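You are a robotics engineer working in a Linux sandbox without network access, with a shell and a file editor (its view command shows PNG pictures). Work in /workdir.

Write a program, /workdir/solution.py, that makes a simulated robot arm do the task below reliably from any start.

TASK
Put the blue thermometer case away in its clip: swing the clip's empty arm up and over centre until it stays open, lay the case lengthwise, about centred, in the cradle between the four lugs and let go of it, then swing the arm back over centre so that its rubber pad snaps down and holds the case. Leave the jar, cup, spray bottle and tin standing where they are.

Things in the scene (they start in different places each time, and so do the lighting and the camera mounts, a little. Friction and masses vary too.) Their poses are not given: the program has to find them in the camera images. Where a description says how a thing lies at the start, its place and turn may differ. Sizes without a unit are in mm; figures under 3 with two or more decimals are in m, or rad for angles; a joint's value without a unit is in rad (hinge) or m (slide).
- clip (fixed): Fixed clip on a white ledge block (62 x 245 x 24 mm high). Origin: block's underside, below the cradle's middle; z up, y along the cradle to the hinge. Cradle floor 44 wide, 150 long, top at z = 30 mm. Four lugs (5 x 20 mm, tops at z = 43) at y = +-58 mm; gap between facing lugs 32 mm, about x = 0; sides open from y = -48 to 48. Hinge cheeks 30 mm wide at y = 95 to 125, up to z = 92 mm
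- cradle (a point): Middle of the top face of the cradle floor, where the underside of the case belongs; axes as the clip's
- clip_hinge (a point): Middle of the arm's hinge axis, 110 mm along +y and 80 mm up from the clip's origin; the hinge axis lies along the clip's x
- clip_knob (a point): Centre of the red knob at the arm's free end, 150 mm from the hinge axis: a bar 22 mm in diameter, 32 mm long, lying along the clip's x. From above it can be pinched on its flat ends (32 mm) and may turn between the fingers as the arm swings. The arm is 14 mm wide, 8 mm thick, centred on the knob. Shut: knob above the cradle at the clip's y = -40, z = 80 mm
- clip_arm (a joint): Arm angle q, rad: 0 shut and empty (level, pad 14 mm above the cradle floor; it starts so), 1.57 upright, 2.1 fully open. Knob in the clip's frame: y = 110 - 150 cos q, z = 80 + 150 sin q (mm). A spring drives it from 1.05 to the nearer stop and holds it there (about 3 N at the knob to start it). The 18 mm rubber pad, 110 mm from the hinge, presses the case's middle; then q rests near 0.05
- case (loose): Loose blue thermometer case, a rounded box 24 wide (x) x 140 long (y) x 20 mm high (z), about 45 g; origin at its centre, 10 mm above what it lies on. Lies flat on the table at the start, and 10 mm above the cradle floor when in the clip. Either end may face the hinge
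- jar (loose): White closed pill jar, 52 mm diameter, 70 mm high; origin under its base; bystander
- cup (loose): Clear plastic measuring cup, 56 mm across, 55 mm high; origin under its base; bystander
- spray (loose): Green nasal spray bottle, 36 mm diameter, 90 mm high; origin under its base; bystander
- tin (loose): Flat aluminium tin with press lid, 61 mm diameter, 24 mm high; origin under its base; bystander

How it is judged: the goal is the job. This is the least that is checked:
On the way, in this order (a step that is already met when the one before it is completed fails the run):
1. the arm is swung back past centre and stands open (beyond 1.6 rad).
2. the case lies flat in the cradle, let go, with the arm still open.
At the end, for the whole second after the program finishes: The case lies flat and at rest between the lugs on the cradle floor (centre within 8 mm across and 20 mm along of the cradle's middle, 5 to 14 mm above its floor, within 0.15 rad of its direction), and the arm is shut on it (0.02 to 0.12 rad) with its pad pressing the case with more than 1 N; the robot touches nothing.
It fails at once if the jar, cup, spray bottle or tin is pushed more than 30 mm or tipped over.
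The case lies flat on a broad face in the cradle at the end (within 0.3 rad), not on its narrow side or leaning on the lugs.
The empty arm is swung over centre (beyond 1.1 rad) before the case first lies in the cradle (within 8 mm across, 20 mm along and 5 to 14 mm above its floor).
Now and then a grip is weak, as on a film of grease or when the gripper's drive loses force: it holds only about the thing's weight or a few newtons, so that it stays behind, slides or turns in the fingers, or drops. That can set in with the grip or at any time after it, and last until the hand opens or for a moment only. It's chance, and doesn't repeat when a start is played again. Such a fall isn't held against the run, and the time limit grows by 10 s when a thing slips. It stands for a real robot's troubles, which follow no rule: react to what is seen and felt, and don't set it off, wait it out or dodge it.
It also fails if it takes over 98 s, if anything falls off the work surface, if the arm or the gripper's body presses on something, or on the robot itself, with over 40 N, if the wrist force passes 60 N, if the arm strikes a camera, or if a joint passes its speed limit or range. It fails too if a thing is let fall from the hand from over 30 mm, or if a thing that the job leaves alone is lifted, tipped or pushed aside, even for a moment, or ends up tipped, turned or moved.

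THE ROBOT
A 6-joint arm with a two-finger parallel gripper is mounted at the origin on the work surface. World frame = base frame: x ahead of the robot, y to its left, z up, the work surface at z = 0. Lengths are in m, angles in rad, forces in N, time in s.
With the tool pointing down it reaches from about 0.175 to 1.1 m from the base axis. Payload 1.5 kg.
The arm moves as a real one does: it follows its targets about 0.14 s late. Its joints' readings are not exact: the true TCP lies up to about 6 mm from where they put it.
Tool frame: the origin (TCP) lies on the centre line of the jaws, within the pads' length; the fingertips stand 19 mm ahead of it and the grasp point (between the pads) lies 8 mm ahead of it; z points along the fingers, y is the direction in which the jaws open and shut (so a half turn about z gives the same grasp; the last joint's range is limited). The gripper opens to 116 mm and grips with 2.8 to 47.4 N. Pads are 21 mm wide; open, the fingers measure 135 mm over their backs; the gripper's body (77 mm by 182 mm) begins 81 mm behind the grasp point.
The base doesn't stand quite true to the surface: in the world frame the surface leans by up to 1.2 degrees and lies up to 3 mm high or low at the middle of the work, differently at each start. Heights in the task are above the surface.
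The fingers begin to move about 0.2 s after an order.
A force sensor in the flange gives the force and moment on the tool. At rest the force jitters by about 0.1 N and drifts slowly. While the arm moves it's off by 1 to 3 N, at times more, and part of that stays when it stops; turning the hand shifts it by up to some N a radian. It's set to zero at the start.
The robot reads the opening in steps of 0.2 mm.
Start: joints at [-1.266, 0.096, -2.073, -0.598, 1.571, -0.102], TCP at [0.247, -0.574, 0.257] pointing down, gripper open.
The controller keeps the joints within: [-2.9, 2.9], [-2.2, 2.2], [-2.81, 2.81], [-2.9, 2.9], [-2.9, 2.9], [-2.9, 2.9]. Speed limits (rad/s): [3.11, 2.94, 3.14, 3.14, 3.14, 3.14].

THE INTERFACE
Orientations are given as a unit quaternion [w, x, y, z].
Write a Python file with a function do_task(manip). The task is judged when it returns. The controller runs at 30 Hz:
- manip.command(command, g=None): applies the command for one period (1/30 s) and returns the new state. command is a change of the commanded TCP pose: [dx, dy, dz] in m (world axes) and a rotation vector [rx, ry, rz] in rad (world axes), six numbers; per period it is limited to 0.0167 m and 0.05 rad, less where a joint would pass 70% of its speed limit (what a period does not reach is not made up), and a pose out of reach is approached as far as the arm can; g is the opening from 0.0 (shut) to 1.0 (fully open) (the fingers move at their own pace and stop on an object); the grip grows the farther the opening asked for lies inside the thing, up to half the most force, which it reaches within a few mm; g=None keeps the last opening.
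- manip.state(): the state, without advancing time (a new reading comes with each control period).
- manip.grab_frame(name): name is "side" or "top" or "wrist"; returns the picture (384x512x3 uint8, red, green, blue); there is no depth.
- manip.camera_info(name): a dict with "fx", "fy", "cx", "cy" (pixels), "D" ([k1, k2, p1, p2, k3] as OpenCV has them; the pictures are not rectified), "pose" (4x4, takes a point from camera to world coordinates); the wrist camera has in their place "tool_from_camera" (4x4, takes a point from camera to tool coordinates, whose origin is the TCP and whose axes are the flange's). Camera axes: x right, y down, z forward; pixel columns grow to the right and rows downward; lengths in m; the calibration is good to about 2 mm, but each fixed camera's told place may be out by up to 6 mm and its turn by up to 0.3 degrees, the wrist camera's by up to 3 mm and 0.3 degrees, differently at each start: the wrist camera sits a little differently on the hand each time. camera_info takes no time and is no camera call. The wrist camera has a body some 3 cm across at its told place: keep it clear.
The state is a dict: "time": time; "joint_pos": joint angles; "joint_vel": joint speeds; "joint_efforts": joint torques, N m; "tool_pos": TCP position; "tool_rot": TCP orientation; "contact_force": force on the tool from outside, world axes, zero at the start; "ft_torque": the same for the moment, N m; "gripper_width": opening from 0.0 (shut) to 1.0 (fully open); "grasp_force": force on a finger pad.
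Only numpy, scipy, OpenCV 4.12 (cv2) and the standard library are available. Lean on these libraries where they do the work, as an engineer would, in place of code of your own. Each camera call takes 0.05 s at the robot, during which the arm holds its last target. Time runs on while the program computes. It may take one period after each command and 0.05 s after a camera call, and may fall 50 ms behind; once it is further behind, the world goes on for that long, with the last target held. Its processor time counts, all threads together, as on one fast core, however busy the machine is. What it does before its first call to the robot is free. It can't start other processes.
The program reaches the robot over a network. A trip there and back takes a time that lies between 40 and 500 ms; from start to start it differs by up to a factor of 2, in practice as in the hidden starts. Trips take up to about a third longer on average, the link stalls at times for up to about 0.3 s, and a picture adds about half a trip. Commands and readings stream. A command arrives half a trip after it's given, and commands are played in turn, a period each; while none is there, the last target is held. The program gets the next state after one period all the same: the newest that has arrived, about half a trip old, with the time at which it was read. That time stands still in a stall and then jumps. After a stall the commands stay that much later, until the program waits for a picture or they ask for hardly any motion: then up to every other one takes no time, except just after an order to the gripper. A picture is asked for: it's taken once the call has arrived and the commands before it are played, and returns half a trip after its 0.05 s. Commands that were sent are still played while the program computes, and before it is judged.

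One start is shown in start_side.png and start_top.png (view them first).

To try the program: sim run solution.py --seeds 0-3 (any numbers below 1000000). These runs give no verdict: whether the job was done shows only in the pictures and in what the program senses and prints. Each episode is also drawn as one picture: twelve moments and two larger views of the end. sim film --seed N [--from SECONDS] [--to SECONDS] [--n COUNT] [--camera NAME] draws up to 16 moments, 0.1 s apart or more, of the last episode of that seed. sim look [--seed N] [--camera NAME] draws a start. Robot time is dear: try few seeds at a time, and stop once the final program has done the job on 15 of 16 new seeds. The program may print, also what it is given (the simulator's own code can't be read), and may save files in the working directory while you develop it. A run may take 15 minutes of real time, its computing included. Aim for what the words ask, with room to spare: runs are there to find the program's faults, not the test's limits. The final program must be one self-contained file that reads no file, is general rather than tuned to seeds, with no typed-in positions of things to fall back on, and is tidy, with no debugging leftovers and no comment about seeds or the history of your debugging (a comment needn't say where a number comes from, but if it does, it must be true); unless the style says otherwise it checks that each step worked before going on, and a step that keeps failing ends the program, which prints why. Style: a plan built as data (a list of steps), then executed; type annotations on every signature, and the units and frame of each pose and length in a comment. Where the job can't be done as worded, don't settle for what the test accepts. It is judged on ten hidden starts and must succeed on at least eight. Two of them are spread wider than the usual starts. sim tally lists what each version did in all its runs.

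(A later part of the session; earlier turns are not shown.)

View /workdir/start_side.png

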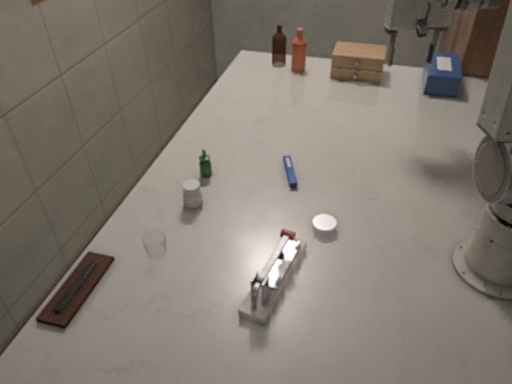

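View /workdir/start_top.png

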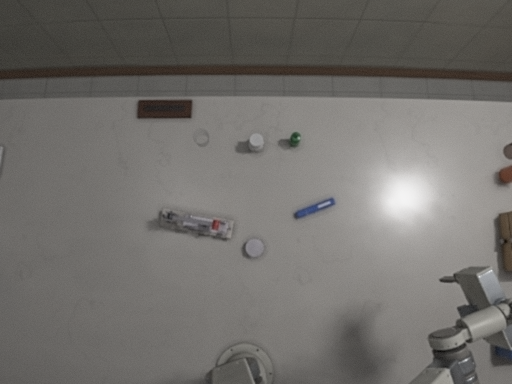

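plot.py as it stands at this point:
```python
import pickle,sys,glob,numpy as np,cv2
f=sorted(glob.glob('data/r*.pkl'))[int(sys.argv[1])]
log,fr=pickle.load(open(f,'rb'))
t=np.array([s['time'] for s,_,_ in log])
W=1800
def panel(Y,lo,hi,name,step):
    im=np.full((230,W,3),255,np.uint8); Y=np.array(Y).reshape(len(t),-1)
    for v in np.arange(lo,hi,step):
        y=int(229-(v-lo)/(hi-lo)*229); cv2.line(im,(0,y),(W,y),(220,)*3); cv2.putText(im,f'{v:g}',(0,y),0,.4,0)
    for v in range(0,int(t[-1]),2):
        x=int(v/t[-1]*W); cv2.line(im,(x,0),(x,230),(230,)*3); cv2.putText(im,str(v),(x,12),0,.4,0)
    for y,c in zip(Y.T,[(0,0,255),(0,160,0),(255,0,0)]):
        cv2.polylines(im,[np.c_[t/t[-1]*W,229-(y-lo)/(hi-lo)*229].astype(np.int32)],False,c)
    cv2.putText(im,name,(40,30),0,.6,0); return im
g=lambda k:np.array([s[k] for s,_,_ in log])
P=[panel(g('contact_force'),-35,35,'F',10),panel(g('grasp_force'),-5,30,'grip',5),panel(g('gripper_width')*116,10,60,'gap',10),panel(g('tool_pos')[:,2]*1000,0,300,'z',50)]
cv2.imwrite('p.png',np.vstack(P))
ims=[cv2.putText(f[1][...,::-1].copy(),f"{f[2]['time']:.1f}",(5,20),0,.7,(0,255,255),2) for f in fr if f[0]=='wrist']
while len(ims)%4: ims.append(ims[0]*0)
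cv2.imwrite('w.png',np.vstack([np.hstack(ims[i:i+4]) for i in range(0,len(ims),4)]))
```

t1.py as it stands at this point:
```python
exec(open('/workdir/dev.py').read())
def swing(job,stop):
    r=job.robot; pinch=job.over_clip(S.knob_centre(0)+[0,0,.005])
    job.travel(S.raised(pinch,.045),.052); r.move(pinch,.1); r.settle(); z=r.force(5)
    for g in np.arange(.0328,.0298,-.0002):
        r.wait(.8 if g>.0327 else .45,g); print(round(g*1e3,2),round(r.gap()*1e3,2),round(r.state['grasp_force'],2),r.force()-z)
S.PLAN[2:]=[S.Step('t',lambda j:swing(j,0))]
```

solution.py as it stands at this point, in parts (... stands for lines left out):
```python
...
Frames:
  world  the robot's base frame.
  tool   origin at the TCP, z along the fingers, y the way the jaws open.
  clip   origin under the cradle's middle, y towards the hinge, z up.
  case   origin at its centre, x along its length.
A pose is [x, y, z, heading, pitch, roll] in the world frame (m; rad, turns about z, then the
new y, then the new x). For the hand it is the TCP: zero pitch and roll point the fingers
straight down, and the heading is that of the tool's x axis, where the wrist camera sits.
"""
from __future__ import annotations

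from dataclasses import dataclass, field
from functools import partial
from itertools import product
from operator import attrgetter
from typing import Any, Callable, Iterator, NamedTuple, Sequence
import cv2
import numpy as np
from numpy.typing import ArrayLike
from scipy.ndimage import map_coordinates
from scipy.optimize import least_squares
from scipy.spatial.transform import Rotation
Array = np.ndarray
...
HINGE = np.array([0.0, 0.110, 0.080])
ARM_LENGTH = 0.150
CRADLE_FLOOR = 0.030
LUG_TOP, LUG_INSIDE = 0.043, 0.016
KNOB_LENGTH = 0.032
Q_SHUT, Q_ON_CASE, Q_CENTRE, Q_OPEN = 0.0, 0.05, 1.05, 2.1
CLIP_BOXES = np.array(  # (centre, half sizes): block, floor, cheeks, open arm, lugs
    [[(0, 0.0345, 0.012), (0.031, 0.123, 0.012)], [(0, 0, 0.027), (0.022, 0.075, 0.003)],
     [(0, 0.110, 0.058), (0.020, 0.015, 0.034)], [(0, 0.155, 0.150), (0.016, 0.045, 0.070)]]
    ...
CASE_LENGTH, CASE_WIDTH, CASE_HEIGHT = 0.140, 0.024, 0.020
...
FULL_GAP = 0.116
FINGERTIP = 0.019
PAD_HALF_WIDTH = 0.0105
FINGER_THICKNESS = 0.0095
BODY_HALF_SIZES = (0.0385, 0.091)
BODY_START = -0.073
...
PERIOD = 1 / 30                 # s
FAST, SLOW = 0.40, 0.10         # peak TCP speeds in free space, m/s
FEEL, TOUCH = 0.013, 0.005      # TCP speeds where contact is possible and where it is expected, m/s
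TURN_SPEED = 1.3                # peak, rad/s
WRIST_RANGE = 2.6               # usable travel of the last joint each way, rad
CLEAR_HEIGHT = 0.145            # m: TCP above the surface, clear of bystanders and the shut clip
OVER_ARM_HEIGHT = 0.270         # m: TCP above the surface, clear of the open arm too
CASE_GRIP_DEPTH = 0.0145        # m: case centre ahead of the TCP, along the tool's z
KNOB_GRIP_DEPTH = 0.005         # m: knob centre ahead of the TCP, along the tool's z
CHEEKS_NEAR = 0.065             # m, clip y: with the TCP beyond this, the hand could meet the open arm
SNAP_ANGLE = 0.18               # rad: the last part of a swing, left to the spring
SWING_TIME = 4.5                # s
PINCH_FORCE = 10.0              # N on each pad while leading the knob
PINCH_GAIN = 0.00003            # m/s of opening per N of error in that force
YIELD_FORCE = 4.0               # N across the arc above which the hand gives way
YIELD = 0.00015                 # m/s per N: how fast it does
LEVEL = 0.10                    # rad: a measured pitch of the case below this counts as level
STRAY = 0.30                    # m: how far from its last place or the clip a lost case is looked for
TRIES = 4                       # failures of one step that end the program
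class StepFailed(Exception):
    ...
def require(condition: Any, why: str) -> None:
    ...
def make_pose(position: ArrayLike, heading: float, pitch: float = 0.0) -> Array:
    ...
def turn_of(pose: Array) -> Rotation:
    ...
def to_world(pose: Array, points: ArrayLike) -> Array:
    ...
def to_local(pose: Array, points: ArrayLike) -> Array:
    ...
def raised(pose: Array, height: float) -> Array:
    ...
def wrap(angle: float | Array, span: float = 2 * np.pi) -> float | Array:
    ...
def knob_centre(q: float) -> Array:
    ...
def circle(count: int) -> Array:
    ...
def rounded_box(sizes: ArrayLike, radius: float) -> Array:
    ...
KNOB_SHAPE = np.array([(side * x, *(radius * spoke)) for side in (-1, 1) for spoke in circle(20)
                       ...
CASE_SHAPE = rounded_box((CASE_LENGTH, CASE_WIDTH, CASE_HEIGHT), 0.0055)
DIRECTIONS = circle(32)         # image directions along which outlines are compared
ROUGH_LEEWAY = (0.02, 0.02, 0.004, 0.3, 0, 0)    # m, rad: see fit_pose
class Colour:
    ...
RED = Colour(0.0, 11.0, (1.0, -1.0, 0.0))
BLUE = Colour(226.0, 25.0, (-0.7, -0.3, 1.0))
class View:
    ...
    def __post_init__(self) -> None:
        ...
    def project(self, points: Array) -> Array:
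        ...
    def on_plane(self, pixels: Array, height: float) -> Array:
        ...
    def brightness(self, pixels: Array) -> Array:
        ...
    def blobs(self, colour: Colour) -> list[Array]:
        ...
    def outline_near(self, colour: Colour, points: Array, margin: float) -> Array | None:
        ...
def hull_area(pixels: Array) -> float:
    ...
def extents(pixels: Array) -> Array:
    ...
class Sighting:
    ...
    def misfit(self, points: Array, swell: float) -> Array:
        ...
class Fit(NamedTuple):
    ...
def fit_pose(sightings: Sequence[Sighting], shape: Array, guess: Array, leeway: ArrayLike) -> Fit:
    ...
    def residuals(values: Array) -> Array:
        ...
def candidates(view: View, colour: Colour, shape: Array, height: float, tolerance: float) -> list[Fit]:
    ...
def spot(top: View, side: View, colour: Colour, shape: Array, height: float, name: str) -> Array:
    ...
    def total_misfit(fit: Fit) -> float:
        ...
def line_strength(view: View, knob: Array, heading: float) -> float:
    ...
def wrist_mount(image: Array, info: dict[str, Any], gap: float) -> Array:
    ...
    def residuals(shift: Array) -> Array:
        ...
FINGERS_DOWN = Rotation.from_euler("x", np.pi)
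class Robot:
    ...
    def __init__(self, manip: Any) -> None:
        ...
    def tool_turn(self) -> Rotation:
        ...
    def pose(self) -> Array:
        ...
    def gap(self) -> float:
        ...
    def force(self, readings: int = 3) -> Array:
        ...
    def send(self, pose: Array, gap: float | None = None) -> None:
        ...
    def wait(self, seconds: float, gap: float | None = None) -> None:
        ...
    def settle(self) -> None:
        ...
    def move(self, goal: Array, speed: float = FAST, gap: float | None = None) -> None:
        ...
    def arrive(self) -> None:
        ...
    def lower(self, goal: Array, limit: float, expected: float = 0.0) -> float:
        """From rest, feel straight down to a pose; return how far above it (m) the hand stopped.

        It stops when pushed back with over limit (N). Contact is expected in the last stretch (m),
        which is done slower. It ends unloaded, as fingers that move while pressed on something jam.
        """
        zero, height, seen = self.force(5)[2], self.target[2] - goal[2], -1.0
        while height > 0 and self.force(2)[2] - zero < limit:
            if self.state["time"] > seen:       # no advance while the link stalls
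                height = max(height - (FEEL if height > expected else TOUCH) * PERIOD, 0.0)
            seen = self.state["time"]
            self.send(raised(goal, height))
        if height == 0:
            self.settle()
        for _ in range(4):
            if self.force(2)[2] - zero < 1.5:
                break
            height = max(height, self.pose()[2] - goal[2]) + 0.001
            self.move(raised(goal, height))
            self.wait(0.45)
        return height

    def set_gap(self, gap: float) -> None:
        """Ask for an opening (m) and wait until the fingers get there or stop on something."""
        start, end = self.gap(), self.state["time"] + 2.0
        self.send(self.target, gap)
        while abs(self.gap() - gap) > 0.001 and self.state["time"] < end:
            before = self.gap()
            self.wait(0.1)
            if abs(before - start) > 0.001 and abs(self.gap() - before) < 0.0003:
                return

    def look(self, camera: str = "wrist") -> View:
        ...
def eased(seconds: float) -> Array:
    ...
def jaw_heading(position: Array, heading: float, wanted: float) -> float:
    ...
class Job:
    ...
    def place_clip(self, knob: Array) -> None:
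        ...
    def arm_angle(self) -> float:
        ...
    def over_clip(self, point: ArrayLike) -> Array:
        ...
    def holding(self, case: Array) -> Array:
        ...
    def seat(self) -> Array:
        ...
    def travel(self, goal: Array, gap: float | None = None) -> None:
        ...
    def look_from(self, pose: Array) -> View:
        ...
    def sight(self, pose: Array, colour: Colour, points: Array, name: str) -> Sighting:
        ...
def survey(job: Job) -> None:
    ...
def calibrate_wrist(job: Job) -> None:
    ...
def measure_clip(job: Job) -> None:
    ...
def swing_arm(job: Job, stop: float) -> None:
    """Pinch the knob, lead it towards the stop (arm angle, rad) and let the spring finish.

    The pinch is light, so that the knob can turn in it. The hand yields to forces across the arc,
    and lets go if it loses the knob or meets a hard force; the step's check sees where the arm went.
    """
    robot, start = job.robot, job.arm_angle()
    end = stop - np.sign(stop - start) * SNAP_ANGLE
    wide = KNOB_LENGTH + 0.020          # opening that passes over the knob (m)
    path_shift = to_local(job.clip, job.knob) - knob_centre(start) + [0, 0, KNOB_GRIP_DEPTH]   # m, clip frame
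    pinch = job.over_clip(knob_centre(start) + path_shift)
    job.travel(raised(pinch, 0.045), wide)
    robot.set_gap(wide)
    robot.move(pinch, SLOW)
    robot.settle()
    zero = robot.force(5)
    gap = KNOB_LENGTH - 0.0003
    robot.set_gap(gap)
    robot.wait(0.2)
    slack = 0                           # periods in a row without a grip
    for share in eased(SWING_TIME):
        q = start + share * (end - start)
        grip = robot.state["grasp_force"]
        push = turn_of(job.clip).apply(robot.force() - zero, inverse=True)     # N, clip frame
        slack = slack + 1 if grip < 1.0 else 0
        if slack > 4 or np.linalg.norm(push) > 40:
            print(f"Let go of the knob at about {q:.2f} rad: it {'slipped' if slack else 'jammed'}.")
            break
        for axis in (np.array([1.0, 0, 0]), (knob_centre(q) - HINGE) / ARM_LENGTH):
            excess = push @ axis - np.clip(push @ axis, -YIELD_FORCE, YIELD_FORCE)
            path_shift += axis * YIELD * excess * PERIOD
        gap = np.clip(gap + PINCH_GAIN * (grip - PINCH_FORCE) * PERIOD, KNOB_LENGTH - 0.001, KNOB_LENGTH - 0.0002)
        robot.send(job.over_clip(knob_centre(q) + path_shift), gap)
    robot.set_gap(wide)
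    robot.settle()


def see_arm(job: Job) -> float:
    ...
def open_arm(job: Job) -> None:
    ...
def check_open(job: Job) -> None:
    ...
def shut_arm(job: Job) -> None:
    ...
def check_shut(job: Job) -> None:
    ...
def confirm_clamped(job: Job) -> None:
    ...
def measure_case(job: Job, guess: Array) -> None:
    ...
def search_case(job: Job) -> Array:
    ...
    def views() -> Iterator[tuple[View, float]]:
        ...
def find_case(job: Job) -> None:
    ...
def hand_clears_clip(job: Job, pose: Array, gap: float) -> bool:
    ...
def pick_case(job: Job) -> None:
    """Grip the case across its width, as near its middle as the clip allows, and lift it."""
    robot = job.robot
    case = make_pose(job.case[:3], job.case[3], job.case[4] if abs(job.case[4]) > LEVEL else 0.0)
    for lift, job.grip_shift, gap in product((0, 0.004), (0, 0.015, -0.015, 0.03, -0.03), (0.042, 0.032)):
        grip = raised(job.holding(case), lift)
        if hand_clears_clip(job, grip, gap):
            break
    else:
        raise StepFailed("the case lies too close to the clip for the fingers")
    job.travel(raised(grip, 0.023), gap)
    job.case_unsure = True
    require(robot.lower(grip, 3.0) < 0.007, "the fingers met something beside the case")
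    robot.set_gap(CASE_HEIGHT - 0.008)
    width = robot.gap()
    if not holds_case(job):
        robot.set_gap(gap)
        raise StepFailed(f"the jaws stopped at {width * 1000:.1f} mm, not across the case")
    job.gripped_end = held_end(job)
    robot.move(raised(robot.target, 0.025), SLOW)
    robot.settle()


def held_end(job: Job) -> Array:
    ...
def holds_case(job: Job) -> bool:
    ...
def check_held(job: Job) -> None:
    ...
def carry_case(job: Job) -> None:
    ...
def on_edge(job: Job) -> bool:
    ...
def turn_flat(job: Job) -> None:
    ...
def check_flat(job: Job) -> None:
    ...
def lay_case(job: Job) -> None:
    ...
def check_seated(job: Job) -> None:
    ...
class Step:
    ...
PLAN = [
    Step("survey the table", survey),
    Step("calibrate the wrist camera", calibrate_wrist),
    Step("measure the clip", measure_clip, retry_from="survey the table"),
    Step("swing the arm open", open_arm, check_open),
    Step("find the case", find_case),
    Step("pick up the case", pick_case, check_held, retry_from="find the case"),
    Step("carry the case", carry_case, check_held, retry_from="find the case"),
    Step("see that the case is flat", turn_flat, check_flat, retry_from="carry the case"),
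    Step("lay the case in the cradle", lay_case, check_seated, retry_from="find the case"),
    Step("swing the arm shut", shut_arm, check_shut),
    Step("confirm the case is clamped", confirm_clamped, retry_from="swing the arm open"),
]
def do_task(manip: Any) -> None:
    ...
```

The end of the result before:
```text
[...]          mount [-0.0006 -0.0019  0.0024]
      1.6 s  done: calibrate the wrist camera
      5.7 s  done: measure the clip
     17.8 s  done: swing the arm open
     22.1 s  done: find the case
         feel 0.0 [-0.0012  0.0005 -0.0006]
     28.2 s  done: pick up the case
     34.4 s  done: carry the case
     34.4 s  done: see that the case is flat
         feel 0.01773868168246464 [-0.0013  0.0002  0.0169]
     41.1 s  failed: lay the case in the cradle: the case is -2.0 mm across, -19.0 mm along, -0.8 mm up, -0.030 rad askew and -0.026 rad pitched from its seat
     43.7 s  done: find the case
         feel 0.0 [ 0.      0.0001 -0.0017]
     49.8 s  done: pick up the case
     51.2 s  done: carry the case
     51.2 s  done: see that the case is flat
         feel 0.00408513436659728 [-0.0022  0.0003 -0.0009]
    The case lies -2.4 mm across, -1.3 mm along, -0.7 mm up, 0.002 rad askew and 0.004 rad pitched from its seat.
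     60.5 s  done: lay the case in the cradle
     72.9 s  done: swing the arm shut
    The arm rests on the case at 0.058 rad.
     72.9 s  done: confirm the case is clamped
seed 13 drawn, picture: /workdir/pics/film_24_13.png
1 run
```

```bash
cd /workdir; python3 - <<'E'
import pickle,glob,numpy as np
np.set_printoptions(precision=4,suppress=True,linewidth=170)
fs=sorted(glob.glob('data/r*.pkl'))
def show(f,a,b,k):
    log,fr=pickle.load(open(f,'rb')); z=np.cumsum([c[2] for _,c,_ in log])
    for i,(s,c,g) in list(enumerate(log))[::k]:
        if a<s['time']<b: print(round(s['time'],2),s['tool_pos'],round(z[i]*1e3,1),s['contact_force'].round(1),round(s['gripper_width']*116,1),round(s['grasp_force'],1))
    print()
show(fs[-2],36.2,38.2,3);show(fs[-2],46.2,48.1,3);show(fs[-1],53,58.5,3)
E
```

```text
36.25 [ 0.5035 -0.0953  0.0296] -229.2 [-1.  -1.3  0.1] 42.1 0.0
36.36 [ 0.5039 -0.0955  0.0285] -229.2 [-1.1 -1.1 -0.1] 42.1 0.0
36.45 [ 0.5039 -0.0955  0.0281] -229.2 [-1.4 -1.5  0.3] 42.1 0.0
36.45 [ 0.5039 -0.0955  0.0281] -229.2 [-1.4 -1.5  0.3] 42.1 0.0
36.66 [ 0.5041 -0.0955  0.0282] -229.2 [-1.1 -1.3  0.3] 42.1 0.0
36.76 [ 0.5042 -0.0955  0.0282] -229.2 [-1.1 -1.3 -0.1] 39.2 0.0
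36.86 [ 0.5042 -0.0955  0.0283] -229.2 [-1.3 -1.4  0. ] 27.9 0.0
36.95 [ 0.5042 -0.0955  0.0283] -229.2 [-1.1 -1.3  0.1] 19.8 23.7
37.06 [ 0.5042 -0.0956  0.0283] -229.2 [-1.1 -1.2  0. ] 19.8 23.7
37.33 [ 0.5042 -0.0956  0.0283] -228.7 [-1.1 -1.3  0.2] 20.0 1.5
37.42 [ 0.5042 -0.0956  0.0283] -222.7 [-1.1 -1.4  0. ] 20.0 1.5
37.53 [ 0.5044 -0.0956  0.0287] -213.6 [-1.1 -1.3 -0.9] 20.0 1.5
37.63 [ 0.5042 -0.0956  0.033 ] -206.0 [-0.9 -1.5 -1.9] 20.0 1.5
37.73 [ 0.5056 -0.096   0.0429] -204.2 [-1.3 -0.6 -0.4] 20.0 1.5
37.82 [ 0.5071 -0.0965  0.051 ] -204.2 [-0.4 -1.7 -0.3] 14.4 0.0
37.92 [ 0.5078 -0.0967  0.0556] -204.2 [-0.8 -1.6 -0.2] 12.3 0.0
38.03 [ 0.5072 -0.0965  0.0553] -204.2 [-0.7 -1.6 -0.4] 12.0 0.0

46.25 [ 0.5059 -0.0964  0.0327] -227.5 [-1.1 -0.7  0. ] 42.1 0.0
46.34 [ 0.5059 -0.0964  0.0315] -227.6 [-0.9 -1.1  0.1] 42.1 0.0
46.45 [ 0.5058 -0.0964  0.0302] -227.6 [-1.1 -1.3 -0.1] 42.1 0.0
46.55 [ 0.5058 -0.0964  0.0298] -227.6 [-1.  -1.5  0.2] 42.1 0.0
46.64 [ 0.5059 -0.0964  0.0299] -227.6 [-1.  -1.5 -0. ] 42.1 0.0
46.75 [ 0.5059 -0.0964  0.0299] -227.6 [-0.7 -1.5 -0.2] 42.1 0.0
46.84 [ 0.5059 -0.0964  0.0299] -227.6 [-1.2 -1.4 -0.1] 39.2 0.0
46.95 [ 0.5059 -0.0964  0.0299] -227.6 [-0.9 -1.3 -0. ] 26.7 0.0
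47.05 [ 0.5059 -0.0964  0.0299] -227.6 [-0.9 -1.4  0.6] 19.8 23.7
47.31 [ 0.5059 -0.0964  0.0299] -227.1 [-1.  -1.3  0.4] 20.0 4.1
47.4 [ 0.5059 -0.0964  0.0299] -221.1 [-1.  -1.5  0.2] 20.0 4.1
47.5 [ 0.506  -0.0964  0.0301] -212.0 [-1.2 -1.6 -1.2] 20.0 4.1
47.61 [ 0.5059 -0.0963  0.0346] -204.4 [-1.2 -0.9 -1.2] 20.0 4.1
47.69 [ 0.5069 -0.0967  0.0427] -202.6 [-1.4 -0.9 -0.8] 19.8 4.1
47.81 [ 0.5089 -0.0973  0.0538] -202.6 [-0.8 -1.5 -0. ] 13.2 0.0
47.9 [ 0.5093 -0.0974  0.0571] -202.6 [-1.  -1.4  0. ] 12.1 0.0
48.0 [ 0.5087 -0.0973  0.0569] -202.6 [-0.7 -1.5 -0.2] 12.0 0.0

53.08 [ 0.6016 -0.0246  0.0706] -189.8 [ 0.7  1.7 -0.1] 23.9 23.7
53.17 [ 0.6017 -0.0246  0.0695] -191.1 [ 0.9  1.4 -0.2] 23.9 23.7
53.26 [ 0.6017 -0.0246  0.0683] -192.4 [ 0.8  1.6 -0.5] 23.9 23.7
53.37 [ 0.6017 -0.0246  0.067 ] -193.7 [ 0.5  1.3 -0.4] 23.9 23.7
53.47 [ 0.6018 -0.0246  0.0657] -195.0 [ 0.8  1.3 -0.2] 23.9 23.7
53.57 [ 0.6018 -0.0246  0.0644] -196.3 [ 0.9  1.3 -0.2] 23.9 23.7
53.67 [ 0.6018 -0.0246  0.0631] -197.6 [1.1 1.4 0. ] 23.9 23.7
53.77 [ 0.6018 -0.0246  0.0617] -198.9 [ 1.1  1.4 -0.3] 23.9 23.7
53.87 [ 0.6017 -0.0246  0.0605] -199.4 [ 1.2  1.5 -0.1] 23.9 23.7
53.97 [ 0.6017 -0.0246  0.0592] -199.9 [ 1.1  1.6 -0.4] 23.9 23.7
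54.08 [ 0.6017 -0.0246  0.0582] -200.4 [ 1.   1.5 -0.5] 23.9 23.7
54.17 [ 0.6017 -0.0246  0.0578] -200.9 [ 0.8  1.4 -0.4] 23.9 23.7
54.27 [ 0.6017 -0.0246  0.0574] -201.4 [ 1.1  1.9 -0.6] 23.9 23.7
54.37 [ 0.6014 -0.0245  0.0567] -201.9 [ 1.   1.3 -0.6] 23.9 23.7
54.45 [ 0.601  -0.0245  0.056 ] -202.4 [ 0.8  1.5 -0.4] 23.9 23.7
54.56 [ 0.601  -0.0245  0.0555] -202.9 [ 1.   1.5 -0.1] 23.9 23.7
54.66 [ 0.601  -0.0245  0.0549] -203.4 [0.9 1.8 0.1] 23.9 23.7
54.77 [ 0.601  -0.0245  0.0544] -203.9 [ 1.   1.5 -0.6] 23.9 23.7
54.87 [ 0.6012 -0.0245  0.0541] -204.4 [0.6 1.3 2.1] 23.9 23.7
54.97 [ 0.6016 -0.0245  0.054 ] -203.4 [-0.9  1.2  7.4] 23.9 23.7
55.08 [ 0.6018 -0.0244  0.0541] -203.4 [ 0.5 -0.1  6.8] 23.9 23.7
55.17 [ 0.6019 -0.0243  0.0541] -203.4 [ 0.7 -0.   6.8] 23.9 23.7
55.27 [ 0.6018 -0.0243  0.0541] -203.4 [ 0.7 -0.3  6.7] 23.9 23.7
55.37 [ 0.6018 -0.0243  0.0541] -203.4 [0.6 0.1 6.7] 23.9 23.7
55.47 [ 0.6018 -0.0243  0.0541] -202.4 [0.7 0.2 6.7] 23.9 23.7
55.57 [ 0.6018 -0.0243  0.054 ] -202.4 [ 0.6 -0.1  6.8] 23.9 23.7
55.66 [ 0.6018 -0.0243  0.0541] -202.4 [0.8 0.1 7. ] 23.9 23.7
55.77 [ 0.6018 -0.0243  0.0541] -202.4 [ 0.6 -0.2  6.8] 23.9 23.7
55.87 [ 0.6018 -0.0243  0.0541] -202.4 [ 0.8 -0.1  6.6] 23.9 23.7
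55.97 [ 0.6019 -0.0243  0.0541] -201.9 [ 1.  -0.1  6.5] 23.9 23.7
56.07 [ 0.6018 -0.0243  0.0541] -201.4 [0.7 0.2 6.8] 23.9 23.7
56.16 [ 0.6018 -0.0243  0.0541] -201.4 [0.5 0.1 6.7] 23.9 23.7
56.27 [ 0.6018 -0.0243  0.0541] -201.4 [ 0.7 -0.   6.7] 23.9 23.7
56.37 [ 0.6018 -0.0243  0.0541] -201.4 [ 0.6 -0.2  6.7] 23.9 23.7
56.47 [ 0.6018 -0.0243  0.0541] -200.9 [0.5 0.2 6.6] 23.9 23.7
56.57 [ 0.6018 -0.0243  0.0541] -200.4 [ 0.7 -0.3  6.7] 23.9 23.7
56.66 [ 0.6019 -0.0243  0.0541] -200.4 [ 0.8 -0.1  6.6] 23.9 23.7
56.77 [ 0.6018 -0.0243  0.0541] -200.4 [ 0.7 -0.1  6.2] 23.9 23.7
56.87 [ 0.6015 -0.0242  0.0541] -200.4 [1.5 1.3 3.5] 23.9 23.7
56.96 [ 0.6007 -0.024   0.0541] -200.4 [ 0.8  1.  -0.5] 23.9 23.7
57.06 [ 0.6008 -0.0241  0.055 ] -200.4 [ 1.1  1.3 -0.2] 23.9 23.7
57.14 [ 0.601  -0.0241  0.0558] -200.4 [ 0.6  1.4 -0.1] 23.9 23.7
57.27 [ 0.6011 -0.0241  0.0564] -200.4 [ 0.9  1.4 -0.3] 24.8 0.0
57.37 [ 0.6012 -0.0241  0.0567] -200.4 [1.  1.4 0.1] 34.9 0.0
57.47 [ 0.6013 -0.0241  0.0568] -200.4 [0.9 1.3 0.2] 39.3 0.0
57.57 [ 0.6012 -0.0241  0.0568] -200.4 [1.1 1.5 0.1] 40.0 0.0
57.66 [ 0.601  -0.0239  0.0567] -193.9 [0.9 1.1 0.1] 40.0 0.0
57.77 [ 0.601  -0.0236  0.0568] -177.5 [0.9 1.2 0.2] 40.0 0.0
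57.85 [ 0.6004 -0.0235  0.0588] -156.2 [ 1.3  1.5 -0.1] 40.0 0.0
57.98 [ 0.5998 -0.0234  0.0729] -134.9 [ 0.1  0.6 -1.1] 40.0 0.0
58.07 [ 0.5991 -0.0233  0.09  ] -118.6 [ 1.   0.9 -0.4] 40.0 0.0
58.17 [ 0.5988 -0.0233  0.111 ] -112.0 [1.1 2.  0.2] 40.0 0.0
58.27 [ 0.5998 -0.0234  0.1305] -112.0 [0.8 1.5 1.6] 40.0 0.0
58.37 [ 0.6009 -0.0236  0.1426] -112.0 [0.9 1.  0.6] 40.0 0.0
58.47 [ 0.6007 -0.0245  0.1453] -112.0 [0.8 2.3 0.4] 40.0 0.0
```

```bash
cd /workdir; python3 - <<'E'
s=open('solution.py').read()
i=s.index("        for _ in range(4):\n            if self.force(2)"); j=s.index("    def set_gap(")
s=s[:i]+'''        highest = height + 0.012
        while self.force(2)[2] - zero > 1.5 and height < highest:
            height += TOUCH * PERIOD
            self.send(raised(goal, height))
        return self.pose()[2] - goal[2]

'''+s[j:]
s=s.replace("robot.lower(grip, 3.0) < 0.007","robot.lower(grip, 3.0) < 0.006")
s=s.replace('''    job.travel(raised(pinch, 0.045), wide)
    robot.set_gap(wide)
''','''    job.travel(raised(pinch, 0.045), wide)
    robot.set_gap(wide)
''')
s=s.replace('''"""Grip the case across its width, as near''','''"""Grip the case across, as near''')
s=s.replace('''    for lift, job.grip_shift, gap in product(''','''    # Grips in order of preference (m): extra height, shift along the case, opening on the way down.
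    for lift, job.grip_shift, gap in product(''')
s=s.replace('''straight down, and the heading is that of the tool's x axis, where the wrist camera sits.
''','''straight down, and the heading is that of the tool's x axis, where the wrist camera sits.
Small offsets written in the steps are in m, along the axes of the pose they are added to.
''').replace("Small offsets written in the steps are in m, along the axes of the pose they are added to.","Lengths written out in the steps are in m: raised() takes them along world z, over_clip() in the\nclip frame, to_world() in the frame of the pose it is given, set_gap() between the pads.")
open('solution.py','w').write(s)
E
sed -n '318,560p' solution.py; awk 'length>120' solution.py; python3 -m pyflakes solution.py 2>&1 | head -3
```

```text

    def residuals(shift: Array) -> Array:
        return np.r_[[(view.project(p - shift) @ n).mean() - seen for p, n, seen in found], shift * 60]

    placement = view.placement.copy()
    placement[:3, 3] += least_squares(residuals, np.zeros(3), x_scale=0.001).x
    require(np.linalg.norm(placement - view.placement) < 0.008, "the fingers are not where they should be")
    return placement


# ---------------------------------------------------------------------------- the robot

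FINGERS_DOWN = Rotation.from_euler("x", np.pi)


class Robot:
    """Moves, grips and pictures on top of the 30 Hz interface."""

    def __init__(self, manip: Any) -> None:
        self.manip = manip
        self.state = manip.state()
        self.mount = manip.camera_info("wrist")["tool_from_camera"]    # 4x4, camera to tool (m)
        self.target = self.pose()                                      # pose last commanded
        self.park = self.pose()                                        # start pose, clear of the work
        self.forces = [self.state["contact_force"]]                    # recent readings (N, world)

    def tool_turn(self) -> Rotation:
        """Measured orientation of the tool frame in the world frame."""
        return Rotation.from_quat(self.state["tool_rot"], scalar_first=True)

    def pose(self) -> Array:
        """Measured pose; the heading is counted the way the joints have turned, so it never wraps."""
        angles = (self.tool_turn() * FINGERS_DOWN).as_euler("ZYX")
        wound = self.state["joint_pos"][0] - self.state["joint_pos"][5]
        angles[0] = wound + wrap(angles[0] - wound)
        return np.r_[self.state["tool_pos"], angles]

    def gap(self) -> float:
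        """Distance (m) between the pads."""
        return self.state["gripper_width"] * FULL_GAP

    def force(self, readings: int = 3) -> Array:
        """Force on the tool (N, world), averaged over the last readings."""
        return np.mean(self.forces[-readings:], axis=0)

    def send(self, pose: Array, gap: float | None = None) -> None:
        """Command a nearby pose, and an opening (m) if given, for one period."""
        change = np.r_[pose[:3] - self.target[:3], (turn_of(pose) * turn_of(self.target).inv()).as_rotvec()]
        self.state = self.manip.command(change, None if gap is None else gap / FULL_GAP)
        self.target = pose
        self.forces = self.forces[-9:] + [self.state["contact_force"]]

    def wait(self, seconds: float, gap: float | None = None) -> None:
        """Hold the pose until the readings are that much newer."""
        end = self.state["time"] + seconds
        while self.state["time"] < end:
            self.send(self.target, gap)

    def settle(self) -> None:
        """Hold the pose until the readings show the arm at rest there."""
        self.wait(0.2)
        for _ in range(45):
            if (np.abs(self.state["joint_vel"]).max() < 0.012
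                    and np.linalg.norm(self.pose()[:3] - self.target[:3]) < 0.004):
                return
            self.send(self.target)

    def move(self, goal: Array, speed: float = FAST, gap: float | None = None) -> None:
        """Go straight to a pose, starting and stopping softly."""
        start = self.target
        distance = np.linalg.norm(goal[:3] - start[:3])
        seconds = max(1.5 * distance / speed, 1.5 * np.linalg.norm(goal[3:] - start[3:]) / TURN_SPEED,
                      2.0 * np.sqrt(distance))
        for share in eased(seconds):
            self.send(start + share * (goal - start), gap)

    def arrive(self) -> None:
        """Come to rest in free space and count further moves from where the arm really is."""
        self.settle()
        self.target = self.pose()

    def lower(self, goal: Array, limit: float, expected: float = 0.0) -> float:
        """From rest, feel straight down to a pose; return how far above it (m) the hand stopped.

        It stops when pushed back with over limit (N). Contact is expected in the last stretch (m),
        which is done slower. It ends unloaded, as fingers that move while pressed on something jam.
        """
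        zero, height, seen = self.force(5)[2], self.target[2] - goal[2], -1.0
        while height > 0 and self.force(2)[2] - zero < limit:
            if self.state["time"] > seen:       # no advance while the link stalls
                height = max(height - (FEEL if height > expected else TOUCH) * PERIOD, 0.0)
            seen = self.state["time"]
            self.send(raised(goal, height))
        if height == 0:
            self.settle()
        highest = height + 0.012
        while self.force(2)[2] - zero > 1.5 and height < highest:
            height += TOUCH * PERIOD
            self.send(raised(goal, height))
        return self.pose()[2] - goal[2]

    def set_gap(self, gap: float) -> None:
        """Ask for an opening (m) and wait until the fingers get there or stop on something."""
        start, end = self.gap(), self.state["time"] + 2.0
        self.send(self.target, gap)
        while abs(self.gap() - gap) > 0.001 and self.state["time"] < end:
            before = self.gap()
            self.wait(0.1)
            if abs(before - start) > 0.001 and abs(self.gap() - before) < 0.0003:
                return

    def look(self, camera: str = "wrist") -> View:
        """Take a picture; for the wrist camera the arm must be at rest."""
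        image, info = self.manip.grab_frame(camera), self.manip.camera_info(camera)
        self.state = self.manip.state()
        if camera != "wrist":
            return View(image, info, info["pose"])
        tool = np.eye(4)
        tool[:3, :3], tool[:3, 3] = self.tool_turn().as_matrix(), self.state["tool_pos"]
        return View(image, info, tool @ self.mount)


def eased(seconds: float) -> Array:
    """Shares of a motion, one per period, that start and end at zero speed."""
    time = np.linspace(0, 1, int(seconds / PERIOD) + 2)[1:]
    return time * time * (3 - 2 * time)


def jaw_heading(position: Array, heading: float, wanted: float) -> float:
    """Of the headings (rad) a half turn apart, the one nearest to wanted that the wrist can reach.

    position (m, world) is where the hand will be.
    """
    bearing = np.arctan2(position[1], position[0])
    options = heading + np.pi * np.arange(-4, 5)
    options = options[np.abs(options - bearing) < WRIST_RANGE]
    return float(options[np.argmin(np.abs(wrap(options - wanted)))])


# ---------------------------------------------------------------------------- the job

@dataclass
class Job:
    """The robot and what has been found out so far."""
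    robot: Robot
    clip: Array = field(default_factory=lambda: np.zeros(6))    # pose of the clip frame
    knob: Array = field(default_factory=lambda: np.zeros(3))    # knob centre as last seen (m, world)
    case: Array = field(default_factory=lambda: np.zeros(6))    # pose of the case frame as last seen
    case_unsure: bool = False           # whether the case may be elsewhere by now
    grip_shift: float = 0.0             # held case's centre from the TCP (m, along the tool's x)
    gripped_end: Array | None = None    # the case's end in the wrist picture when it was gripped (pixels)

    def place_clip(self, knob: Array) -> None:
        """Set the clip's pose from that of its shut knob."""
        self.knob = knob[:3]
        self.clip = make_pose(to_world(knob, -knob_centre(Q_SHUT)), knob[3])

    def arm_angle(self) -> float:
        """Angle (rad) of the clip's arm as last seen."""
        _, y, z = to_local(self.clip, self.knob) - HINGE
        return float(np.arctan2(z, -y))

    def over_clip(self, point: ArrayLike) -> Array:
        """Hand pose with the TCP at a point (m, clip frame) and the jaws across the clip."""
        heading = self.clip[3] - np.pi / 2
        return make_pose(to_world(self.clip, point), jaw_heading(self.clip[:3], heading, heading))

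    def holding(self, case: Array) -> Array:
        """Hand pose that puts the held case in the given pose."""
        return make_pose(to_world(case, (-self.grip_shift, 0, CASE_GRIP_DEPTH)), *case[3:5])

    def seat(self) -> Array:
        """Pose of the case when it lies on the middle of the cradle floor."""
        return self.over_clip((0, 0, CRADLE_FLOOR + CASE_HEIGHT / 2))

    def travel(self, goal: Array, gap: float | None = None) -> None:
        """Go to a pose over everything on the table, setting the opening (m) once up, and rest."""
        here = self.robot.target
        past_hinge = max(to_local(self.clip, [here[:3], goal[:3]])[:, 1]) > CHEEKS_NEAR
        floor = self.clip[2] + (OVER_ARM_HEIGHT if past_hinge else CLEAR_HEIGHT)
        if here[2] < floor - 0.01:
            self.robot.move(raised(here, floor - here[2]))
        self.robot.move(raised(goal, max(floor - goal[2], 0)), gap=gap)
        if gap is not None and goal[2] < floor - 0.01:
            self.robot.set_gap(gap)
        self.robot.move(goal)
        self.robot.arrive()

    def look_from(self, pose: Array) -> View:
        """Wrist picture from a hand pose, with the fingers open."""
        self.travel(pose, FULL_GAP)
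        self.robot.set_gap(FULL_GAP)
        return self.robot.look()

    def sight(self, pose: Array, colour: Colour, points: Array, name: str) -> Sighting:
        """From a hand pose, outline a thing that is expected at points (m, world)."""
        view = self.look_from(pose)
        outline = view.outline_near(colour, points, 30)
        require(outline is not None, f"the wrist camera does not see the {name} where it was expected")
        return Sighting(view, outline)


def survey(job: Job) -> None:
    """Find the clip and the case roughly with the fixed cameras, the arm being out of their way."""
    robot = job.robot
    if np.linalg.norm(robot.target - robot.park) > 0.05:
        job.travel(robot.park)
    top, side = robot.look("top"), robot.look("side")
    knob = spot(top, side, RED, KNOB_SHAPE, knob_centre(Q_SHUT)[2], "red knob")
    # The knob gives the heading but for a half turn; the clip's long edges show where the hinge is.
    headings = np.add.outer([knob[3], knob[3] + np.pi], np.linspace(-0.15, 0.15, 11))
    strengths = [max(map(partial(line_strength, top, knob[:3]), row)) for row in headings]
    knob[3] += np.pi * np.argmax(strengths)
    job.place_clip(knob)
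    job.case = spot(top, side, BLUE, CASE_SHAPE, CASE_HEIGHT / 2, "blue case")


def calibrate_wrist(job: Job) -> None:
    """Find where the wrist camera sits on the hand, from two pictures with different backgrounds."""
    robot = job.robot
    way = job.clip[:2] - robot.target[:2]
    step = np.r_[0.06 * way / np.linalg.norm(way), np.zeros(4)]     # m, world: level, towards the clip
    views = [robot.look(), job.look_from(robot.target + step)]
    first, second = (wrist_mount(view.image, view.info, robot.gap()) for view in views)
    require(np.linalg.norm(first - second) < 0.001, "two pictures of the fingers disagree")
    robot.mount = (first + second) / 2


def measure_clip(job: Job) -> None:
    """Fit the clip's place to the knob in two wrist pictures, and its heading to its long edges."""
    knob = make_pose(job.knob, job.clip[3])
    sightings = [job.sight(job.over_clip((0, y, CLEAR_HEIGHT)), RED, to_world(knob, KNOB_SHAPE), "knob")
                 for y in (-0.06, 0.05)]
    knob, _ = fit_pose(sightings, KNOB_SHAPE, knob, [0.02, 0.02, 0.02, 0.3, 0, 0])
    by_knob = knob[3]
    for offsets in (np.arange(-0.2, 0.2, 0.01), np.arange(-0.012, 0.012, 0.001)):
        knob[3] = max(knob[3] + offsets, key=partial(line_strength, sightings[-1].view, knob[:3]))
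    require(abs(knob[3] - by_knob) < 0.15, "the clip's edges do not run square to its knob")
    knob, misfit = fit_pose(sightings, KNOB_SHAPE, knob, [0.02, 0.02, 0.02, 0, 0, 0])
    require(misfit < 1.5, f"the red patch does not fit the knob ({misfit:.1f} pixels off)")
    job.place_clip(knob)
```

```bash
cd /workdir; md5sum solution.py; sim run solution.py --seeds 101,106,114,130 > f1.log; grep -v "done: \(survey\|calib\|measure\|find\|pick\|carry\|see\|lay\|swing\)" f1.log
```

```text
f16c1e69d68acc5fcba9f4627c71e792  solution.py
seed 101: ran (50.87 s, 0.16 s of it while the program computed)
  peaks (forces smoothed over 0.04 s; joint_speed as a share of its limit): {'wrist_N': 22.6, 'joint_speed': 0.3}
  printed:
    The case lies -1.0 mm across, 0.4 mm along, -1.8 mm up, 0.003 rad askew and -0.012 rad pitched from its seat.
    The arm rests on the case at 0.053 rad.
     49.5 s  done: confirm the case is clamped
seed 106: ran (110.68 s, 0.14 s of it while the program computed)
  peaks (forces smoothed over 0.04 s; joint_speed as a share of its limit): {'wrist_N': 15.86, 'joint_speed': 0.35}
  printed:
     27.4 s  failed: pick up the case: the case is no longer in the hand
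     48.5 s  failed: lay the case in the cradle: the case is 0.2 mm across, 0.5 mm along, -4.7 mm up, -0.007 rad askew and 0.013 rad pitched from its seat
     66.2 s  failed: lay the case in the cradle: the case is -1.2 mm across, -0.1 mm along, -4.7 mm up, -0.000 rad askew and 0.021 rad pitched from its seat
     83.4 s  failed: lay the case in the cradle: the case is -1.3 mm across, -0.6 mm along, -5.0 mm up, 0.002 rad askew and 0.030 rad pitched from its seat
     91.4 s  failed: pick up the case: the case is no longer in the hand
    109.4 s  failed: lay the case in the cradle: the case is -0.5 mm across, -0.1 mm along, -4.7 mm up, -0.001 rad askew and 0.021 rad pitched from its seat
    Giving up: 'lay the case in the cradle' failed 4 times; the last time, the case is -0.5 mm across, -0.1 mm along, -4.7 mm up, -0.001 rad askew and 0.021 rad pitched from its seat.
seed 114: ran (50.35 s, 0.17 s of it while the program computed)
  peaks (forces smoothed over 0.04 s; joint_speed as a share of its limit): {'wrist_N': 20.22, 'joint_speed': 0.4}
  printed:
    The case lies -0.8 mm across, 0.5 mm along, -0.5 mm up, 0.006 rad askew and -0.055 rad pitched from its seat.
    The arm rests on the case at 0.059 rad.
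     49.0 s  done: confirm the case is clamped
seed 130: ran (52.61 s, 0.13 s of it while the program computed)
  peaks (forces smoothed over 0.04 s; joint_speed as a share of its limit): {'wrist_N': 13.64, 'joint_speed': 0.59}
  printed:
    The case lies 0.5 mm across, 0.9 mm along, -0.4 mm up, 0.004 rad askew and -0.036 rad pitched from its seat.
    The arm rests on the case at 0.056 rad.
     51.3 s  done: confirm the case is clamped
seed 101 drawn, picture: /workdir/pics/film_28_101.png
seed 106 drawn, picture: /workdir/pics/film_28_106.png
seed 114 drawn, picture: /workdir/pics/film_28_114.png
seed 130 drawn, picture: /workdir/pics/film_28_130.png
4 run
```

```bash
cd /workdir; cat > t6.py <<'E'
exec(open('/workdir/dev.py').read())
S.TRIES=1
E
sim run t6.py --seeds 106; python3 plot.py -1
```

View /workdir/w.png

```text
seed 106: ran (39.66 s, 0.21 s of it while the program computed)
  peaks (forces smoothed over 0.04 s; joint_speed as a share of its limit): {'wrist_N': 16.04, 'joint_speed': 0.35}
  printed:
      0.3 s  done: survey the table
         mount [-0.0008 -0.0005  0.0018]
         mount [-0.0009 -0.0005  0.0019]
      1.7 s  done: calibrate the wrist camera
         fit [ 0.5396  0.0508  0.0877 -0.0297  0.    ] 1.02
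         fit [ 0.5396  0.0508  0.0876 -0.0227  0.    ] 1.02
      6.0 s  done: measure the clip
         fit [ 0.5428  0.2749  0.2204 -0.0227  0.    ] 0.64
     17.7 s  done: swing the arm open
         fit [ 0.6968 -0.1861  0.0148 -2.475  -0.0023] 0.21
         fit [ 0.6976 -0.1855  0.0137 -2.4738 -0.1017] 0.43
     22.1 s  done: find the case
         feel -0.00045302094041733965 [ 0.0004  0.0003 -0.0005]
     27.7 s  done: pick up the case
     29.9 s  done: carry the case
     29.9 s  done: see that the case is flat
         feel -0.00043209278482999464 [-0.0005 -0.0001 -0.0004]
         fit [ 0.5406  0.0904  0.0431 -1.5975  0.0076] 0.33
         fit [ 0.5406  0.0915  0.0413 -1.5953 -0.0714] 0.58
     38.2 s  failed: lay the case in the cradle: the case is 0.1 mm across, 0.3 mm along, -4.5 mm up, -0.004 rad askew and 0.008 rad pitched from its seat
    Giving up: 'lay the case in the cradle' failed 1 times; the last time, the case is 0.1 mm across, 0.3 mm along, -4.5 mm up, -0.004 rad askew and 0.008 rad pitched from its seat.
seed 106 drawn, picture: /workdir/pics/film_29_106.png
1 run
```

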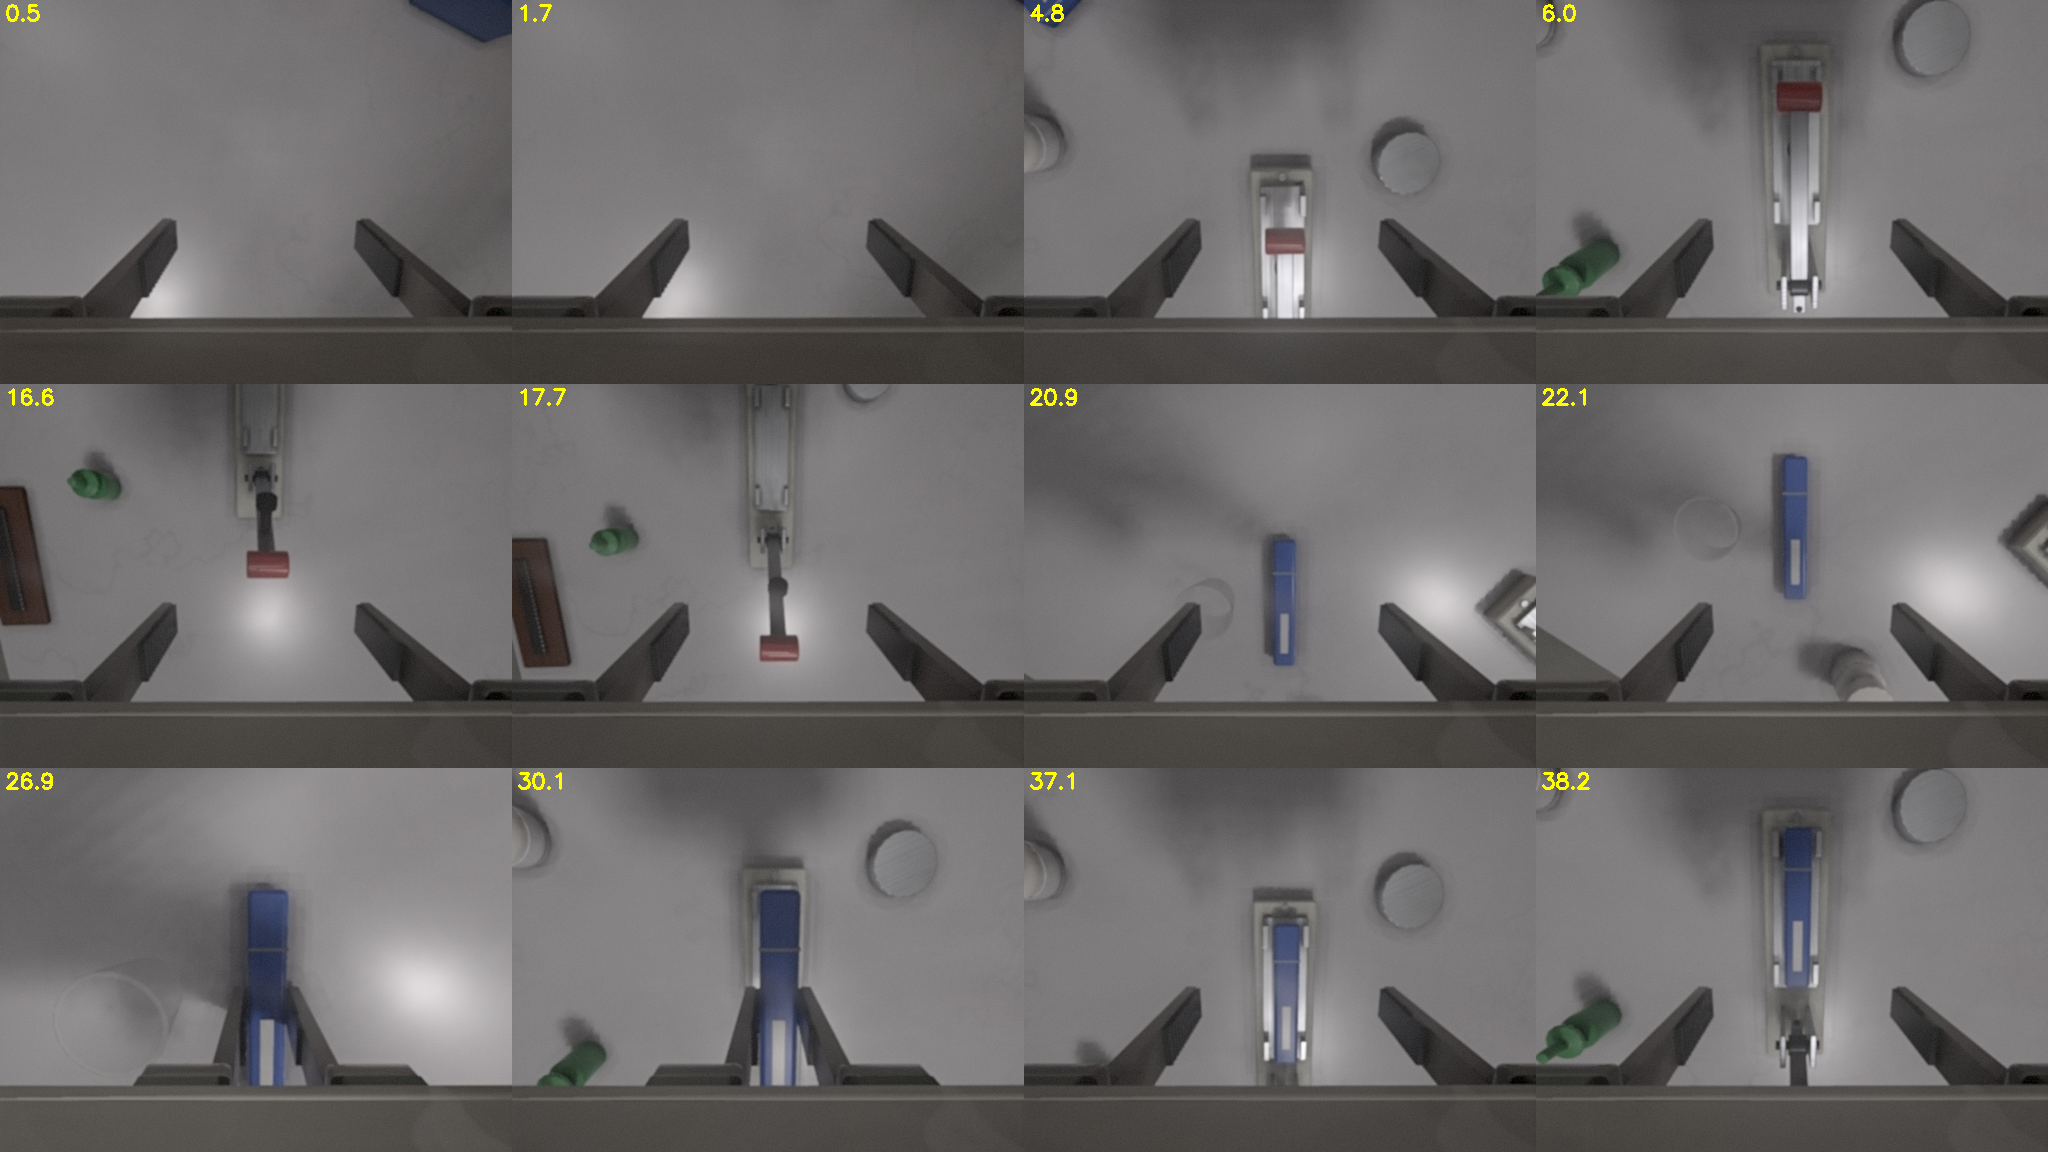

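```bash
cd /workdir; cat > off8.py <<'E'
import pickle,glob,numpy as np,cv2,solution as S
from scipy.spatial.transform import Rotation as R
np.set_printoptions(precision=2,suppress=True,linewidth=190)
def views(f):
    log,fr=pickle.load(open(f,'rb')); W=[f for f in fr if f[0]=='wrist']
    ci=W[0][3]; M=S.wrist_mount(W[0][1],ci,.116*W[0][2]['gripper_width']); out=[]
    for _,im,s,_ in W:
        T=np.eye(4);T[:3,:3]=R.from_quat(s['tool_rot'],scalar_first=True).as_matrix();T[:3,3]=s['tool_pos']; v=S.View(im,ci,T@M); v.T=T; out.append(v)
    return out
def pair(a,b,col,sh,g,L):
    si=[S.Sighting(x,x.outline_near(col,S.to_world(g,sh),30)) for x in (a,b)]
    return None if any(s.outline is None for s in si) else S.fit_pose(si,sh,g,L)
for f in sorted(glob.glob('data/r*.pkl')):
    V=views(f); K=[];C=[]
    for a,b in zip(V,V[1:]):
        d=a.T[:3,:3].T@(a.T[:3,3]-b.T[:3,3]); h=np.arctan2(a.T[1,0],a.T[0,0])
        if abs(d[1])+abs(d[2])>.006: continue
        if abs(abs(d[0])-.105)<.01:
            p=max(a,b,key=lambda v:v.T[:3,3]@v.T[:3,0]).T; g=S.make_pose(p[:3,3]-p[:3,0]*.015-[0,0,.062],h+np.pi/2)
            r=pair(a,b,S.RED,S.KNOB_SHAPE,g,[.02,.02,.02,.3,0,0])
            if r: K.append(r)
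        if abs(abs(d[0])-.082)<.006:
            T=(a.T+b.T)/2; g=S.make_pose(T[:3,3]+T[:3,0]*.01,h); g[2]=.025
            r=pair(a,b,S.BLUE,S.CASE_SHAPE,g,[.03,.03,.02,.3,.1,0])
            if r:
                g[5]=np.pi/2; C.append((r,pair(a,b,S.BLUE,S.CASE_SHAPE,g,[.03,.03,.02,.3,.1,0])))
    z=K[0].pose[2]
    print(f[5:9],'knob z',round(z*1e3,1),[(round(float(k.pose[2]-z)*1e3,1),round(k.misfit,2)) for k in K],'case',[(round(float(c.pose[2]-z+.04)*1e3,1),round(c.misfit,2),round(e.misfit,2)) for c,e in C])
E
python3 off8.py > before.txt; cat before.txt
python3 - <<'E'
import pickle,glob,numpy as np
np.set_printoptions(linewidth=200)
log,fr=pickle.load(open(sorted(glob.glob('data/r*.pkl'))[-1],'rb')); im=[f for f in fr if f[0]=='wrist'][2][1].astype(int)
print((im[...,0]-im[...,1])[224:260:2,238:286:3]); print(im[224:260:2,260].T)
E
```

```text
r000 knob z 82.4 [(0.0, 0.33), (8.6, 0.29)] case [(-31.5, 0.15, 0.38), (-0.0, 0.24, 0.48), (1.1, 1.4, 1.54)]
r001 knob z 81.6 [(0.0, 0.35), (8.8, 0.37)] case [(-34.0, 0.23, 0.47), (0.4, 0.26, 0.44)]
r002 knob z 85.3 [(0.0, 0.43), (7.9, 0.54)] case [(-27.9, 0.39, 0.47), (-1.2, 0.24, 0.39)]
r003 knob z 81.9 [(0.0, 0.47), (8.4, 0.34)] case [(-25.8, 0.4, 0.54), (1.3, 0.2, 0.42)]
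r004 knob z 85.3 [(0.0, 0.4), (8.2, 0.37)] case [(-32.0, 0.17, 0.29), (1.2, 0.26, 0.41)]
r005 knob z 81.5 [(0.0, 0.41), (8.3, 0.4)] case [(-36.1, 0.25, 0.27), (-1.1, 0.33, 0.38)]
r006 knob z 84.4 [(0.0, 0.36), (7.6, 0.38)] case [(-30.3, 0.16, 0.31), (0.2, 0.21, 0.4)]
r007 knob z 82.0 [(0.0, 0.46), (8.5, 0.35)] case [(-25.7, 0.28, 0.43), (1.2, 0.21, 0.42)]
r008 knob z 81.7 [(0.0, 0.35), (8.7, 0.37)] case [(-33.6, 0.32, 0.48), (-34.2, 0.2, 0.39), (-0.0, 0.26, 0.41)]
r009 knob z 84.9 [(0.0, 0.38), (-1.0, 0.5)] case [(-33.9, 0.37, 0.53)]
r010 knob z 81.9 [(0.0, 0.48), (8.3, 0.4)] case [(-27.1, 0.31, 0.44), (-28.7, 0.18, 0.33), (-2.1, 0.25, 0.36)]
r011 knob z 84.1 [(0.0, 0.43), (8.1, 0.4)] case [(-30.5, 0.16, 0.33), (-30.9, 0.15, 0.34), (1.0, 0.2, 0.35), (0.3, 0.25, 0.45)]
r012 knob z 81.2 [(0.0, 0.35)] case [(-25.1, 0.36, 0.49), (-22.2, 0.47, 0.2), (-20.6, 0.47, 0.2), (-20.6, 0.45, 0.21)]
r013 knob z 79.9 [(0.0, 0.38), (8.1, 0.36)] case [(-29.4, 0.25, 0.37), (0.9, 0.2, 0.37), (-0.1, 0.18, 0.36)]
r014 knob z 81.2 [(0.0, 0.34), (8.9, 0.41)] case [(-23.1, 0.49, 0.23), (0.6, 0.2, 0.39)]
r015 knob z 80.8 [(0.0, 0.54), (7.6, 0.46)] case [(-24.0, 0.33, 0.48), (-13.1, 0.29, 0.42), (-0.8, 0.21, 0.36)]
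r016 knob z 85.1 [(0.0, 0.37), (-1.9, 0.6), (7.1, 0.52)] case [(-34.5, 0.33, 0.49), (-0.1, 0.31, 0.5)]
r017 knob z 81.2 [(0.0, 0.34), (9.0, 0.39)] case [(-24.6, 0.53, 0.25), (-22.5, 0.59, 0.32), (-22.5, 0.57, 0.3), (0.4, 0.22, 0.4)]
r018 knob z 82.7 [(0.0, 0.35), (8.6, 0.37)] case [(-31.9, 0.3, 0.31), (-1.0, 0.25, 0.43), (-1.4, 0.24, 0.35), (-0.9, 0.35, 0.51)]
r019 knob z 87.7 [(0.0, 1.02)] case [(-32.8, 0.21, 0.43), (-4.6, 0.33, 0.58)]
[[ 2  2  2  1  3  2  2  2  2  2  2  1  2  1  2  2]
 [ 2  2  3  3  3  3  4  4  3  3  3  2  3  3  3  3]
 [ 1  3  6  7  7  7  7  6  6  7  6  6  6  6  4  2]
 [ 2  5 10 10 10 11 11 10 10 10 10 10  9  8  6  3]
 [ 2  8 13 14 15 14 14 13 13 13 13 13 12 12  7  4]
 [ 2 10 19 20 20 18 19 19 18 17 17 17 16 15  9  4]
 [ 3 13 24 25 25 25 24 24 23 22 22 22 21 19 13  4]
 [ 3 16 28 30 29 29 28 28 28 27 27 26 26 24 15  5]
 [ 4 17 31 33 32 31 31 30 30 29 29 29 29 27 18  5]
 [ 4 18 32 34 33 33 32 31 31 30 30 30 29 29 20  6]
 [ 4 18 32 34 32 32 31 30 29 29 29 29 29 29 21  7]
 [ 4 19 33 34 32 32 31 31 30 29 29 29 29 29 21  6]
 [ 4 19 35 37 35 35 34 33 32 32 32 32 31 30 20  6]
 [ 4 18 35 39 38 37 36 35 35 34 34 34 33 31 20  5]
 [ 3 14 29 33 33 31 30 28 28 27 28 28 27 25 15  5]
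 [ 3  8 17 20 20 18 17 15 14 14 15 14 14 13  8  4]
 [ 2  3  6  7  8  7  5  4  5  5  5  5  5  4  3  3]
 [ 1  2  2  2  2  2  2  1  2  2  2  2  2  2  2  3]]
[[150 144 110  95  96 100 106 107 111 114 136 143 135 121 114 176 210 211]
 [148 140 103  84  82  81  82  79  80  83 106 113 102  86  86 162 205 210]
 [150 142 105  86  84  83  83  80  82  85 107 114 103  88  89 166 210 215]]
```

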